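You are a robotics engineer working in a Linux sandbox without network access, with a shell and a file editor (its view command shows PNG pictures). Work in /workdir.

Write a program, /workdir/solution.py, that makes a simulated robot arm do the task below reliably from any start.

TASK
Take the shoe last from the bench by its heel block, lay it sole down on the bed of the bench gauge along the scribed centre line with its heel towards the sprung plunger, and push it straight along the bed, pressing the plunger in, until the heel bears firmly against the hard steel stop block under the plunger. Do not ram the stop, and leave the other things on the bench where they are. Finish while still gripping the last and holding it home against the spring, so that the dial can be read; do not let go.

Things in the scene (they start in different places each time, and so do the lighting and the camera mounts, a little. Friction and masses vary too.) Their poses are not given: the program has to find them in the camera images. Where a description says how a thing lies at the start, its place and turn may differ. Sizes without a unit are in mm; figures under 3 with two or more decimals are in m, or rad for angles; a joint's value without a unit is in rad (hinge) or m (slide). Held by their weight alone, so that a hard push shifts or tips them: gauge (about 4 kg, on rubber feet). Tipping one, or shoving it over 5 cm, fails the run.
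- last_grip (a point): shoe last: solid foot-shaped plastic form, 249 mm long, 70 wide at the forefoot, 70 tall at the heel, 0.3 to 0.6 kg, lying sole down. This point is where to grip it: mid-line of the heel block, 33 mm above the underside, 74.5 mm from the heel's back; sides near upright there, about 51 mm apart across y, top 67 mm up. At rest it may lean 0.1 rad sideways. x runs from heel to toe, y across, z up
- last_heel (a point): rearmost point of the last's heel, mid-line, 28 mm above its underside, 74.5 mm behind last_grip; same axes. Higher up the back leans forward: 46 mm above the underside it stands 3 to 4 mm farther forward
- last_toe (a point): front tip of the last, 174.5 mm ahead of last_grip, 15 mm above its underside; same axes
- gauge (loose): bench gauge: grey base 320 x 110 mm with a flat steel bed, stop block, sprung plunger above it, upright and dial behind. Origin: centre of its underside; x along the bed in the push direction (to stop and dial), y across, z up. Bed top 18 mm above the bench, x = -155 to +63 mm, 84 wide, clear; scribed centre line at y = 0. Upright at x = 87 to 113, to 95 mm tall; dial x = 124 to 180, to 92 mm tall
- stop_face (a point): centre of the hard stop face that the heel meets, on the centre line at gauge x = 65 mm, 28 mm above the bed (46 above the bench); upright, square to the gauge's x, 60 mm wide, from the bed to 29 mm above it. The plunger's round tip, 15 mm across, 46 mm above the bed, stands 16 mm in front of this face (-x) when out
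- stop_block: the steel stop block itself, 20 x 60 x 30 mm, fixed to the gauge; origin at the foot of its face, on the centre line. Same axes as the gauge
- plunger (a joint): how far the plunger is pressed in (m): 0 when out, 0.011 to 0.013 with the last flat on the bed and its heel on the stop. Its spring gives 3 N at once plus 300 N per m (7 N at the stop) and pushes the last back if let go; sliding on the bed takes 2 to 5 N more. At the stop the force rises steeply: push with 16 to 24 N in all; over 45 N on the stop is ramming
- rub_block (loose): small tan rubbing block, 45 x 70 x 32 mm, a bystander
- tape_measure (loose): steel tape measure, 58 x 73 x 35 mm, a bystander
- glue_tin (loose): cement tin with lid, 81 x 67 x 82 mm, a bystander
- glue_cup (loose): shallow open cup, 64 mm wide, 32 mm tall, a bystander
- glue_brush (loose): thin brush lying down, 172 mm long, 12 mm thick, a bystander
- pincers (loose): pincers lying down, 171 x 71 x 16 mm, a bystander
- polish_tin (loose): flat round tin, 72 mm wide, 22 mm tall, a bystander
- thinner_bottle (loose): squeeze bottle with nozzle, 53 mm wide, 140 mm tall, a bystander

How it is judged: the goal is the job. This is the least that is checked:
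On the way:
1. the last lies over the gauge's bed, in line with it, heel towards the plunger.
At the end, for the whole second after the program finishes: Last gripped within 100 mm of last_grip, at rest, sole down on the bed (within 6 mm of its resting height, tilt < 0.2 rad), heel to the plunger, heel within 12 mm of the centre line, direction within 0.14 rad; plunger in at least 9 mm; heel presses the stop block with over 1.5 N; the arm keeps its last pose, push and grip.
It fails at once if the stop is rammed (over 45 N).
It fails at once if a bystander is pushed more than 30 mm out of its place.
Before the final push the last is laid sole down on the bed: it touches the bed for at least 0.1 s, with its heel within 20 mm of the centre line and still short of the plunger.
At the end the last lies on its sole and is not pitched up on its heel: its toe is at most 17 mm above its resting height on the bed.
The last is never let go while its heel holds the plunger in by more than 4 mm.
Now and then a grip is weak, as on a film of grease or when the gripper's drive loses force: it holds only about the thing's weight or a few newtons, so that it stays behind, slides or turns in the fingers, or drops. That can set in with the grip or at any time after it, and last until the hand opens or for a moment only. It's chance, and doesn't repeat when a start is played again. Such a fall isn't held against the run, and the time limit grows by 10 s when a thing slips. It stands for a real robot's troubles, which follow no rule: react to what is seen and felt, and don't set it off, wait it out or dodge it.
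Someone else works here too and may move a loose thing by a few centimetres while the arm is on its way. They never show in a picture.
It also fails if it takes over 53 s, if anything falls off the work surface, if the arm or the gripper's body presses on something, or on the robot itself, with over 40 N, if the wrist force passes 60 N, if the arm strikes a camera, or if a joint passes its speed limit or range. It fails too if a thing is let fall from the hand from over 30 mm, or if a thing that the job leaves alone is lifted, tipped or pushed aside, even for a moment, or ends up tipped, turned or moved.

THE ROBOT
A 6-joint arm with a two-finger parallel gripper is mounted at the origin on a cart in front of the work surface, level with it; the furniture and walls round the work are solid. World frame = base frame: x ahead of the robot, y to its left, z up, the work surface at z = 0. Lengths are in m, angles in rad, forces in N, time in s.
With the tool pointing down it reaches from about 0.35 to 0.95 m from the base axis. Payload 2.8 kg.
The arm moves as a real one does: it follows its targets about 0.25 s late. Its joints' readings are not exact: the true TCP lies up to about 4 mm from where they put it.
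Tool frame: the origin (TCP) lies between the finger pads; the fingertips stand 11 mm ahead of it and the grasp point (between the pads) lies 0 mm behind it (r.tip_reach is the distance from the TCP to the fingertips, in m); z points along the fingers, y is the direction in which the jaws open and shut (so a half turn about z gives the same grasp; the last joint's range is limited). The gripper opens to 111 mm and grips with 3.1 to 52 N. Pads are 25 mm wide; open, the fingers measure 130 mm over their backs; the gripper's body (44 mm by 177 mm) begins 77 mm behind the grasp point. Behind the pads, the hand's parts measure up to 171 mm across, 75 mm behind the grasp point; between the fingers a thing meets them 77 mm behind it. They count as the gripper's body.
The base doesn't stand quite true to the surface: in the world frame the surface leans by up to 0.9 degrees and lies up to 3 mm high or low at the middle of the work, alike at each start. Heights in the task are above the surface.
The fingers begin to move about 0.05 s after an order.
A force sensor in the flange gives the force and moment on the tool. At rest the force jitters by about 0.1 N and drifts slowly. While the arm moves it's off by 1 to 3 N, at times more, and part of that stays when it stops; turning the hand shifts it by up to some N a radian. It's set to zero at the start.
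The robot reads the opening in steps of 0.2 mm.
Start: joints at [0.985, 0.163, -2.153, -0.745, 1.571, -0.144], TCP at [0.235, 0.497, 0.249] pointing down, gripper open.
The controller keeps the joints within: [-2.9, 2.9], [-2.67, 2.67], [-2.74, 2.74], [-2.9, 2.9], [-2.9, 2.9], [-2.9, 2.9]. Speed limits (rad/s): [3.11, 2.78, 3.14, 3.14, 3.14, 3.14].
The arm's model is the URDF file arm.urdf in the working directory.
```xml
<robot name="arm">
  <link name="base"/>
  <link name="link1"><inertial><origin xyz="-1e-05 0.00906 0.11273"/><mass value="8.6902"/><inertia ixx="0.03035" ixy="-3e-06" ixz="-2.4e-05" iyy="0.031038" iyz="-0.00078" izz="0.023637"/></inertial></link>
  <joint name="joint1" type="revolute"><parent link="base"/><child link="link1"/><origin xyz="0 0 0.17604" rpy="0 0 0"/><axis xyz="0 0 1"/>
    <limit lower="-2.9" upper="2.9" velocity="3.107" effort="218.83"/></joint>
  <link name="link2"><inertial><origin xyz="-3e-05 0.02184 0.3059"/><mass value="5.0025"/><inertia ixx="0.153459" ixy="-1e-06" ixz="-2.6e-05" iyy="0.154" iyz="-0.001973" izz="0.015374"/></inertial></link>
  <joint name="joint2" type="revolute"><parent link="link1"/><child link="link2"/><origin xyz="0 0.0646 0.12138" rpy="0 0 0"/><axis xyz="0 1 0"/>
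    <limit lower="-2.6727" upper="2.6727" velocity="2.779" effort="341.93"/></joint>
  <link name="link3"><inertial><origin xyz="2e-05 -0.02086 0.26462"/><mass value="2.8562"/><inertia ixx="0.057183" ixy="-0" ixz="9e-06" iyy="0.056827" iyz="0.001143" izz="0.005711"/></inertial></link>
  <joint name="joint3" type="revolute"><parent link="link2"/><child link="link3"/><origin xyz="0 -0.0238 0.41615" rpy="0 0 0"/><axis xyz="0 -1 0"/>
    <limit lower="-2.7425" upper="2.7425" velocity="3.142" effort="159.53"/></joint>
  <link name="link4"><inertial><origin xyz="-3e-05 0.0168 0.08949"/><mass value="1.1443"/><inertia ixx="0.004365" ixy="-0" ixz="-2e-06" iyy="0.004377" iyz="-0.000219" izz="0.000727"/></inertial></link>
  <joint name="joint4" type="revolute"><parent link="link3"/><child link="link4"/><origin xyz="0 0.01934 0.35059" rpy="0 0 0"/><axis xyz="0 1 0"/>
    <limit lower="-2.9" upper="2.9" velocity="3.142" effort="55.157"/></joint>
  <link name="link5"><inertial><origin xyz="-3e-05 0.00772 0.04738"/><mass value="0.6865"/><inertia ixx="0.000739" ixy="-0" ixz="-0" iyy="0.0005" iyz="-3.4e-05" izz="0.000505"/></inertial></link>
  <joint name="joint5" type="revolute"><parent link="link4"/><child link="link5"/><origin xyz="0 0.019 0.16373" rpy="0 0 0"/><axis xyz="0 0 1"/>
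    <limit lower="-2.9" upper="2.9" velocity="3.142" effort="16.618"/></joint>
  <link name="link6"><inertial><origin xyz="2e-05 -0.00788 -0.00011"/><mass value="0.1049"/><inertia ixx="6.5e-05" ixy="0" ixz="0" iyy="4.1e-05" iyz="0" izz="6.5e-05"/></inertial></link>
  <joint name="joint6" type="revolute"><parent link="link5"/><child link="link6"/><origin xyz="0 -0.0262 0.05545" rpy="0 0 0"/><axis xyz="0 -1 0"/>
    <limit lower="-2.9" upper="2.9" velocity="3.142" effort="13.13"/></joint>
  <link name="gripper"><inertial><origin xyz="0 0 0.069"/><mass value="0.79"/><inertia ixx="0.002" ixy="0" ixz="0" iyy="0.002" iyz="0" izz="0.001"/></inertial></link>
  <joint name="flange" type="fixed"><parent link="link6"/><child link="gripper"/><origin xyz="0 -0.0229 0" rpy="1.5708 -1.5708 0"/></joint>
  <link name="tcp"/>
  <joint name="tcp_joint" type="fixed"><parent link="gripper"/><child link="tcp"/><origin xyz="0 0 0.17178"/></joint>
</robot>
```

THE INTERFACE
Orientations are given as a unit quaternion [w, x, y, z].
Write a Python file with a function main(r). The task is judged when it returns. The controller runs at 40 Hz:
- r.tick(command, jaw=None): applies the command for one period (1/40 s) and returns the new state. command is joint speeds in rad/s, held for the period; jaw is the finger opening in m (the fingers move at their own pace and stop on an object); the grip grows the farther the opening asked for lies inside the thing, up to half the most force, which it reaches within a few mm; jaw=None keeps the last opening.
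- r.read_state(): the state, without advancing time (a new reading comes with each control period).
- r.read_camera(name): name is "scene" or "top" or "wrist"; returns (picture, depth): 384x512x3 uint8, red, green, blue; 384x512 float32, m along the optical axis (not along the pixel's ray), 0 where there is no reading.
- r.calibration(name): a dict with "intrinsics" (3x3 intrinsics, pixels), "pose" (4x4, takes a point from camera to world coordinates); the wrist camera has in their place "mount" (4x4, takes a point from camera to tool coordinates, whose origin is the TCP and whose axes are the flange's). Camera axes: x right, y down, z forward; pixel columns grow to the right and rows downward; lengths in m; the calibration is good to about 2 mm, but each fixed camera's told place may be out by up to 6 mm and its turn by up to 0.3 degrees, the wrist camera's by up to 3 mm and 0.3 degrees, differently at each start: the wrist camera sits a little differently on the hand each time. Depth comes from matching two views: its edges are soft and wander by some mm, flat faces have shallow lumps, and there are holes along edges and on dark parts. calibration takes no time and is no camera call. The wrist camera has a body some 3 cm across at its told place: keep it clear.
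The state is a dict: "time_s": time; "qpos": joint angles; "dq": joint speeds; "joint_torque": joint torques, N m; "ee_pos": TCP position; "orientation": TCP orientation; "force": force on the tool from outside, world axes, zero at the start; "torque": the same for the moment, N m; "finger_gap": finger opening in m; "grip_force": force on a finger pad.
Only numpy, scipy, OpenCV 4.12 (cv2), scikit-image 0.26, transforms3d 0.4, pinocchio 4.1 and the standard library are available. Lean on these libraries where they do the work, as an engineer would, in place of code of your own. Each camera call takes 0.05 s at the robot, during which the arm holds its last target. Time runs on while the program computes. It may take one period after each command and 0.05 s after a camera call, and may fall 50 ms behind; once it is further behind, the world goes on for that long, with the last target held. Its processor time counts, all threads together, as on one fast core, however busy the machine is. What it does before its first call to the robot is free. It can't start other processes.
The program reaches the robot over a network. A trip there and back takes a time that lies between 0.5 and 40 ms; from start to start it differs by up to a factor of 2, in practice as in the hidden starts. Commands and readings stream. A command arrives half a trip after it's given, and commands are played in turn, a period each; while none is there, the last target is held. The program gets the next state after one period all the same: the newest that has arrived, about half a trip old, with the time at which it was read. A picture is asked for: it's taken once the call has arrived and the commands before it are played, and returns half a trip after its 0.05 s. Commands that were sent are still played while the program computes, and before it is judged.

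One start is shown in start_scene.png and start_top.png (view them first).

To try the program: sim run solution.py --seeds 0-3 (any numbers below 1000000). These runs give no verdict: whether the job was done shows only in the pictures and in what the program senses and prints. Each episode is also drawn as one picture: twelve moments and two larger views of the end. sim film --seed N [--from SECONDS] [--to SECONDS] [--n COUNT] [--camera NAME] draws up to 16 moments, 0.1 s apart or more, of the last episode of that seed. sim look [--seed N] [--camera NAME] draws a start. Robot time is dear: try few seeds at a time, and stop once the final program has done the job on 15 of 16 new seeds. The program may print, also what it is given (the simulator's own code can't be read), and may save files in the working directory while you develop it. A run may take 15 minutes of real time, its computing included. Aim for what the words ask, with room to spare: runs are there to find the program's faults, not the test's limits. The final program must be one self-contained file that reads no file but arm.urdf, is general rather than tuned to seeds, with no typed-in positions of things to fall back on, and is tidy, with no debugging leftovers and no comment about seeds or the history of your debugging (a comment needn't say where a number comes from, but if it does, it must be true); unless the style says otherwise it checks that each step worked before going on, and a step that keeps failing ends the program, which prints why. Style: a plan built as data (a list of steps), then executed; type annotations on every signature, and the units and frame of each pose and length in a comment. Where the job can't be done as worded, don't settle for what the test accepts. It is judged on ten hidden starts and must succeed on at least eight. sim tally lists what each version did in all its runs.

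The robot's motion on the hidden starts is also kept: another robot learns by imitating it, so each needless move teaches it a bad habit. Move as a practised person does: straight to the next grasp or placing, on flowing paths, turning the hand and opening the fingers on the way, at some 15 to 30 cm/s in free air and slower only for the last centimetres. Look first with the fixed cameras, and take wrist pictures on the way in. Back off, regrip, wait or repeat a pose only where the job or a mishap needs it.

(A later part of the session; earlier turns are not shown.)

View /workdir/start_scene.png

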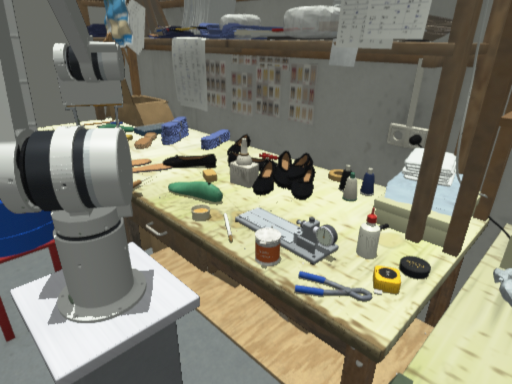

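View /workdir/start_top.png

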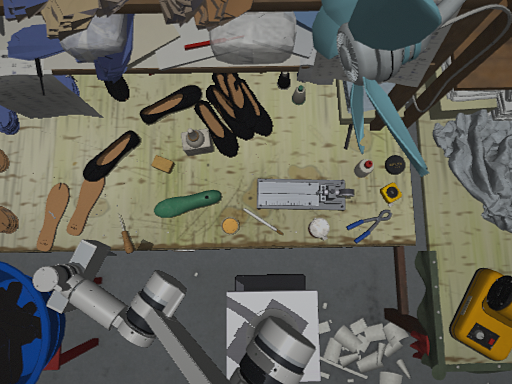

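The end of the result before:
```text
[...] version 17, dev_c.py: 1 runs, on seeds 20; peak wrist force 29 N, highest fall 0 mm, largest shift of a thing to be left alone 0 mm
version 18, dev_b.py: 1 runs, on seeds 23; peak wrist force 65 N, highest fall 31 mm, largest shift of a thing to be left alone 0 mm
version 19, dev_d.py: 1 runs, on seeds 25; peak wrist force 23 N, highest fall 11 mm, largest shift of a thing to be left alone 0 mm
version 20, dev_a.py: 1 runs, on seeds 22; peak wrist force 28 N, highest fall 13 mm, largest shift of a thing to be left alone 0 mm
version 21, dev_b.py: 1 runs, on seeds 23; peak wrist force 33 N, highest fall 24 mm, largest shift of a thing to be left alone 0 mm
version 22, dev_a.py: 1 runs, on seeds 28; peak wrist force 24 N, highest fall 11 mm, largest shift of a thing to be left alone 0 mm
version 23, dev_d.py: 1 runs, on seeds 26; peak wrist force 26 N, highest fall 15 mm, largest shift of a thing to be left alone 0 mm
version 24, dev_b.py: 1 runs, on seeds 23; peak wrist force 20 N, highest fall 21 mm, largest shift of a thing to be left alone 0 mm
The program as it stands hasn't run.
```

```bash
cd /workdir && sed -n 1000,1060p solution.py; sim --help; sim tally --help; cat out.txt | grep -v "^   " | cut -c1-260; cat show.py off2.py
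```

```text
    Step(grip, recovery=reopen, resume_at=approach),
    Step(check_upright, recovery=turn_up, resume_at=approach),
    Step(carry, recovery=let_go, resume_at=approach),
    Step(line_up, recovery=let_go, resume_at=approach),
    Step(lay_down, recovery=let_go, resume_at=approach),
    Step(push_home, recovery=let_go, resume_at=approach),
    Step(confirm, recovery=let_go, resume_at=approach),
]


def execute(plan: list[Step], job: Job) -> None:
    """Run the steps in turn; give up, saying why, when one keeps failing."""
    failures: Counter[str] = Counter()
    index = 0
    while index < len(plan):
        step = plan[index]
        name = step.action.__name__
        try:
            step.action(job)
            index += 1
        except Fault as fault:
            failures[name] += 1
            print(f"{job.arm.state['time_s']:.1f} s, {name} failed: {fault}")
            try:
                if failures[name] == MAX_TRIES:
                    raise Fault(f"{name} failed {MAX_TRIES} times")
                step.recovery(job)
            except Fault as reason:
                print(f"Giving up: {reason}")
                stand_by(job)
                return
            index = [other.action for other in plan].index(step.resume_at)


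def main(r: Any) -> None:
    """Do the job with the robot `r`."""
    cv2.setNumThreads(1)
    execute(PLAN, Job(Arm(r)))
usage: sim [-h] {run,look,film,tally} ...

positional arguments:
  {run,look,film,tally}

options:
  -h, --help            show this help message and exit
usage: sim tally [-h] [program]

positional arguments:
  program

options:
  -h, --help  show this help message and exit
seed 20: ran (11.22 s, 0.05 s of it while the program computed)
  peaks (forces smoothed over 0.04 s; joint_speed as a share of its limit): {'wrist_N': 37.0, 'joint_speed': 0.42}; upsets: ['shoe_last was moved 26 mm at 1.1 s']
  printed:
seed 21: ran (9.43 s, 0.05 s of it while the program computed)
  peaks (forces smoothed over 0.04 s; joint_speed as a share of its limit): {'wrist_N': 26.01, 'joint_speed': 0.31}
  printed:
seed 22: ran (9.37 s, 0.05 s of it while the program computed)
  peaks (forces smoothed over 0.04 s; joint_speed as a share of its limit): {'wrist_N': 26.4, 'joint_speed': 0.39}
  printed:
seed 23: ran (11.44 s, 0.05 s of it while the program computed)
  peaks (forces smoothed over 0.04 s; joint_speed as a share of its limit): {'wrist_N': 24.67, 'joint_speed': 0.25}; upsets: ['shoe_last was moved 27 mm at 1.0 s']
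  printed:
seed 24: ran (8.98 s, 0.05 s of it while the program computed)
  peaks (forces smoothed over 0.04 s; joint_speed as a share of its limit): {'wrist_N': 25.36, 'joint_speed': 0.31}; upsets: ['shoe_last was moved 35 mm at 1.0 s']
  printed:
seed 25: ran (9.43 s, 0.05 s of it while the program computed)
  peaks (forces smoothed over 0.04 s; joint_speed as a share of its limit): {'wrist_N': 24.36, 'joint_speed': 0.34}
  printed:
seed 26: ran (9.27 s, 0.05 s of it while the program computed)
  peaks (forces smoothed over 0.04 s; joint_speed as a share of its limit): {'wrist_N': 28.78, 'joint_speed': 0.36}
  printed:
seed 27: ran (9.32 s, 0.05 s of it while the program computed)
  peaks (forces smoothed over 0.04 s; joint_speed as a share of its limit): {'wrist_N': 21.46, 'joint_speed': 0.32}; upsets: ['shoe_last was moved 32 mm at 1.0 s']
  printed:
seed 28: ran (9.49 s)
  peaks (forces smoothed over 0.04 s; joint_speed as a share of its limit): {'wrist_N': 27.21, 'joint_speed': 0.28}
  printed:
seed 29: ran (9.23 s)
  peaks (forces smoothed over 0.04 s; joint_speed as a share of its limit): {'wrist_N': 25.88, 'joint_speed': 0.34}
  printed:
seed 30: ran (9.06 s, 0.05 s of it while the program computed)
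  peaks (forces smoothed over 0.04 s; joint_speed as a share of its limit): {'wrist_N': 24.31, 'joint_speed': 0.43}
  printed:
seed 31: ran (9.7 s, 0.05 s of it while the program computed)
  peaks (forces smoothed over 0.04 s; joint_speed as a share of its limit): {'wrist_N': 24.38, 'joint_speed': 0.34}; upsets: ['shoe_last was moved 18 mm at 1.4 s']
  printed:
seed 20 drawn, picture: /workdir/pics/film_39_20.png
seed 21 drawn, picture: /workdir/pics/film_39_21.png
seed 22 drawn, picture: /workdir/pics/film_39_22.png
seed 23 drawn, picture: /workdir/pics/film_39_23.png
seed 24 drawn, picture: /workdir/pics/film_39_24.png
seed 25 drawn, picture: /workdir/pics/film_39_25.png
seed 26 drawn, picture: /workdir/pics/film_39_26.png
seed 27 drawn, picture: /workdir/pics/film_39_27.png
seed 28 drawn, picture: /workdir/pics/film_39_28.png
seed 29 drawn, picture: /workdir/pics/film_39_29.png
seed 30 drawn, picture: /workdir/pics/film_39_30.png
seed 31 drawn, picture: /workdir/pics/film_39_31.png
12 run
import sys,pickle,numpy as np,cv2
np.set_printoptions(precision=1,suppress=True,linewidth=200)
L,P,G=pickle.load(open(sys.argv[1],'rb'));k=int(sys.argv[2]) if len(sys.argv)>2 else 4
t0,t1=(float(sys.argv[3]),float(sys.argv[4])) if len(sys.argv)>3 else (0,99)
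for i in range(1,len(L),k):
    st,c,j,s,tg=L[i];p=L[i-1][3]
    if t0<=s['time_s']<=t1:print('%.2f %-9s'%(s['time_s'],st),(s['ee_pos']-G[:3,3])@G[:3,:3]*1e3,'lag',(tg[:3]-s['ee_pos'])@G[:3,:3]*1e3,'v %.0f'%(1e3*np.linalg.norm(s['ee_pos']-p['ee_pos'])/max(1e-3,s['time_s']-p['time_s'])),'F',s['force']@G[:3,:3],'gap %.1f %.0f'%(s['finger_gap']*1e3,s['grip_force']))
ims=[]
for st,n,x,c,s in P:
    im=x[0][...,::-1].copy();cv2.putText(im,'%s %.2f'%(st,s['time_s']),(5,20),0,.7,(0,0,255),2);ims.append(cv2.resize(im,None,fx=.7,fy=.7))
while len(ims)%5:ims.append(ims[0]*0)
M=np.vstack([np.hstack(ims[i:i+5]) for i in range(0,len(ims),5)])
T=np.array([l[3]['time_s'] for l in L]);X=np.array([l[3]['ee_pos'] for l in L]);V=np.linalg.norm(np.diff(X,axis=0),axis=1)/np.maximum(np.diff(T),1e-3)
g=np.full((320,M.shape[1],3),255,np.uint8);sx=M.shape[1]/T[-1]
for y in(.1,.2,.3):g[310-int(y*800)]=200
for t in range(int(T[-1])+1):g[:,min(int(t*sx),M.shape[1]-1)]=200
for y,c in((np.r_[0,V],(255,0,0)),(X[:,2],(0,150,0)),(np.array([np.linalg.norm(l[3]['force'])/100 for l in L]),(0,0,255))):cv2.polylines(g,[np.c_[T*sx,310-y*800].astype(np.int32)],False,c,1)
cv2.imwrite('pics/v.png',np.vstack([M,g]))
import numpy as np,pickle,glob,solution as S,pinocchio as pin
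np.set_printoptions(precision=1,suppress=True,linewidth=200)
M=pin.buildModelFromUrdf('arm.urdf');D=M.createData();rng=np.random.default_rng(0)
def view(p):
    st,n,x,c,s=p;pin.framesForwardKinematics(M,D,s['qpos']-.05*s['dq']);T=D.oMf[M.getFrameId('tcp')].homogeneous;w='mount' in c
    return S.make_view(*x,c['intrinsics'],T@c['mount'] if w else c['pose'],T@S.HAND_IN_TOOL,w)
if __name__=='__main__':
  for f in sorted(glob.glob('data/run*'))[-8:]:
    L,P,G=pickle.load(open(f,'rb'));row=[]
    for p in P:
        if (p[0],p[1]) in(('grip','top'),('line_up','wrist'),('carry','wrist')):
            v=view(p);g0=S.find_gauge(v,G)
            if g0 is None:continue
            e=[];none=0
            for k in range(12):
                g=S.find_gauge(v,g0@S.make_pose((*rng.uniform(-.04,.04,2),0),(0,0,rng.uniform(-.25,.25))))
                if g is None:none+=1
                else:d=np.linalg.inv(g0)@g;e.append(abs(S.to_parent(d,np.array([.06,0,0]))-[.06,0,0])[:2]*1e3)
            row.append((p[0],np.max(e,0),none))
            if p[1]=='top':
                v0=view(P[0]);path=np.linspace(S.Arm.coordinates(v.hand),S.Arm.coordinates(G@S.make_pose((-.06,0,.05),(0,0,np.pi))),14)
                row.append([round(S.highest_under(S.find_clutter(u,g0),path),3) for u in(v0,v)])
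    print(*row)
```

```bash
cd /workdir && sim film --help; ls pics | head -100; ls -la data | tail -30; grep -n -A22 "^seed 20: " out.txt | cut -c1-200
```

View /workdir/pics/film_39_20.png

```text
usage: sim film [-h] [--seed SEED] [--from START] [--to STOP] [--n N]
                [--camera CAMERA]

options:
  -h, --help       show this help message and exit
  --seed SEED
  --from START
  --to STOP
  --n N
  --camera CAMERA
film_10_0.png
film_13_0.png
film_13_1.png
film_13_2.png
film_17_2.png
film_17_3.png
film_17_4.png
film_17_5.png
film_21_3.png
film_21_4.png
film_21_5.png
film_21_6.png
film_22_11.png
film_23_12.png
film_24_10.png
film_25_11.png
film_26_10.png
film_27_12.png
film_39_20.png
film_39_21.png
film_39_22.png
film_39_23.png
film_39_24.png
film_39_25.png
film_39_26.png
film_39_27.png
film_39_28.png
film_39_29.png
film_39_30.png
film_39_31.png
film_40_25.png
film_41_23.png
film_42_21.png
film_43_20.png
film_44_23.png
film_45_25.png
film_46_22.png
film_47_23.png
film_48_26.png
film_49_28.png
film_9_0.png
look_1.png
look_2.png
look_3.png
look_4.png
look_5.png
look_6.png
m.png
part_0_21.png
v.png
v2.png
-rw-r--r-- 1 agent agent 13981247 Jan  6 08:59 run_1799225981.552.pkl
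-rw-r--r-- 1 agent agent 12599360 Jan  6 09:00 run_1799226043.247.pkl
-rw-r--r-- 1 agent agent 12577530 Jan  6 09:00 run_1799226045.300.pkl
-rw-r--r-- 1 agent agent 16831741 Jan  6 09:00 run_1799226048.742.pkl
-rw-r--r-- 1 agent agent 20943392 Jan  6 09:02 run_1799226161.688.pkl
-rw-r--r-- 1 agent agent 19528805 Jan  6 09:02 run_1799226163.463.pkl
-rw-r--r-- 1 agent agent 32201519 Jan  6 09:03 run_1799226207.254.pkl
-rw-r--r-- 1 agent agent 12594583 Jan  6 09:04 run_1799226265.521.pkl
-rw-r--r-- 1 agent agent 12598687 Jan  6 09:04 run_1799226265.564.pkl
-rw-r--r-- 1 agent agent 12644351 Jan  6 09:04 run_1799226266.950.pkl
-rw-r--r-- 1 agent agent 14027665 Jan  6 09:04 run_1799226268.237.pkl
-rw-r--r-- 1 agent agent 12583680 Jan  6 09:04 run_1799226291.426.pkl
-rw-r--r-- 1 agent agent 13969677 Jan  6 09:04 run_1799226291.553.pkl
-rw-r--r-- 1 agent agent 12598654 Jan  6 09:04 run_1799226292.446.pkl
-rw-r--r-- 1 agent agent 12593889 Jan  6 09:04 run_1799226294.605.pkl
-rw-r--r-- 1 agent agent 12593886 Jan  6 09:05 run_1799226316.782.pkl
-rw-r--r-- 1 agent agent 15348884 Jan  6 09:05 run_1799226316.979.pkl
-rw-r--r-- 1 agent agent 12588439 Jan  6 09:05 run_1799226319.098.pkl
-rw-r--r-- 1 agent agent 12603410 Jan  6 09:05 run_1799226319.613.pkl
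-rw-r--r-- 1 agent agent 34658344 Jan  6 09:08 run_1799226485.769.pkl
-rw-r--r-- 1 agent agent 29213220 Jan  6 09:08 run_1799226487.380.pkl
-rw-r--r-- 1 agent agent 21000073 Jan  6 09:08 run_1799226488.735.pkl
-rw-r--r-- 1 agent agent 50225930 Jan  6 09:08 run_1799226517.929.pkl
-rw-r--r-- 1 agent agent 25057188 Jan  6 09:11 run_1799226712.028.pkl
-rw-r--r-- 1 agent agent 26565977 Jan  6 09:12 run_1799226727.545.pkl
-rw-r--r-- 1 agent agent 55561983 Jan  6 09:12 run_1799226751.277.pkl
-rw-r--r-- 1 agent agent 20913456 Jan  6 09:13 run_1799226827.172.pkl
-rw-r--r-- 1 agent agent 22311029 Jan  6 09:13 run_1799226832.536.pkl
-rw-r--r-- 1 agent agent 32137933 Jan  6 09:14 run_1799226857.300.pkl
-rw-r--r-- 1 agent agent  2772275 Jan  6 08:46 scan.pkl
1:seed 20: ran (11.22 s, 0.05 s of it while the program computed)
2-  peaks (forces smoothed over 0.04 s; joint_speed as a share of its limit): {'wrist_N': 37.0, 'joint_speed': 0.42}; upsets: ['shoe_last was moved 26 mm at 1.1 s']
3-  printed:
4-       0.07 survey last 417.3 233.2 34.5 | -0.200 0.047 1.362   inhand -160.0 -277.6 -214.5 | -0.201 0.046 0.232
5-       0.07 survey GAUGE 504.1 -36.4 1.1 | -0.006 -0.001 -1.258
6-       1.57 approach last 394.7 251.2 36.9 | -0.112 0.002 1.290   inhand -70.1 -57.1 -131.7 | -0.107 0.009 0.007
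7-       1.95 approach last 395.6 250.4 35.7 | -0.106 0.005 1.290   inhand -25.5 2.6 -96.2 | -0.087 0.014 -0.038
8-       2.85 grip GAUGE 503.1 -36.1 1.4 | -0.006 -0.003 -1.271
9-       2.92 grip last 394.6 252.7 36.3 | -0.116 0.006 1.291   inhand -8.1 2.8 5.0 | -0.015 -0.002 0.007
10-       3.93 carry last 406.8 240.6 79.8 | -0.091 0.020 1.355   inhand -12.5 0.2 6.2 | 0.022 0.021 0.012
11-       4.76 carry last 472.8 52.2 80.1 | 0.013 0.013 1.804   inhand -11.5 0.2 6.1 | 0.023 0.024 0.012
12-       4.76 carry GAUGE 506.8 -32.1 3.6 | -0.007 -0.005 -1.239
13-       5.17 line_up last 486.9 20.4 78.2 | 0.014 0.007 1.899   inhand -11.1 -0.0 6.0 | 0.011 0.022 0.018
14-       5.17 line_up GAUGE 505.2 -31.4 2.8 | -0.010 -0.005 -1.245
15-       9.87 confirm last 504.9 -22.3 54.0 | 0.003 -0.002 1.896   inhand -11.6 0.1 6.2 | 0.005 0.017 0.017
16-       9.87 confirm GAUGE 505.8 -31.2 3.0 | -0.008 -0.005 -1.246
17-    The last is home: push 19.1 N, heel +1.0 mm from the stop and +1.6 mm off the line, skew +0.00, roll -0.00, pitch -0.01 rad
18-    /workdir/data/run_1799226266.950.pkl []
19-seed 21: ran (9.43 s, 0.05 s of it while the program computed)
20-  peaks (forces smoothed over 0.04 s; joint_speed as a share of its limit): {'wrist_N': 26.01, 'joint_speed': 0.31}
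21-  printed:
22-       0.06 survey last 451.3 323.0 49.3 | -0.226 0.042 1.153   inhand -64.3 -270.0 -199.7 | -0.226 0.040 0.024
23-       0.11 survey GAUGE 503.4 -150.7 15.2 | -0.002 0.004 -1.585
```

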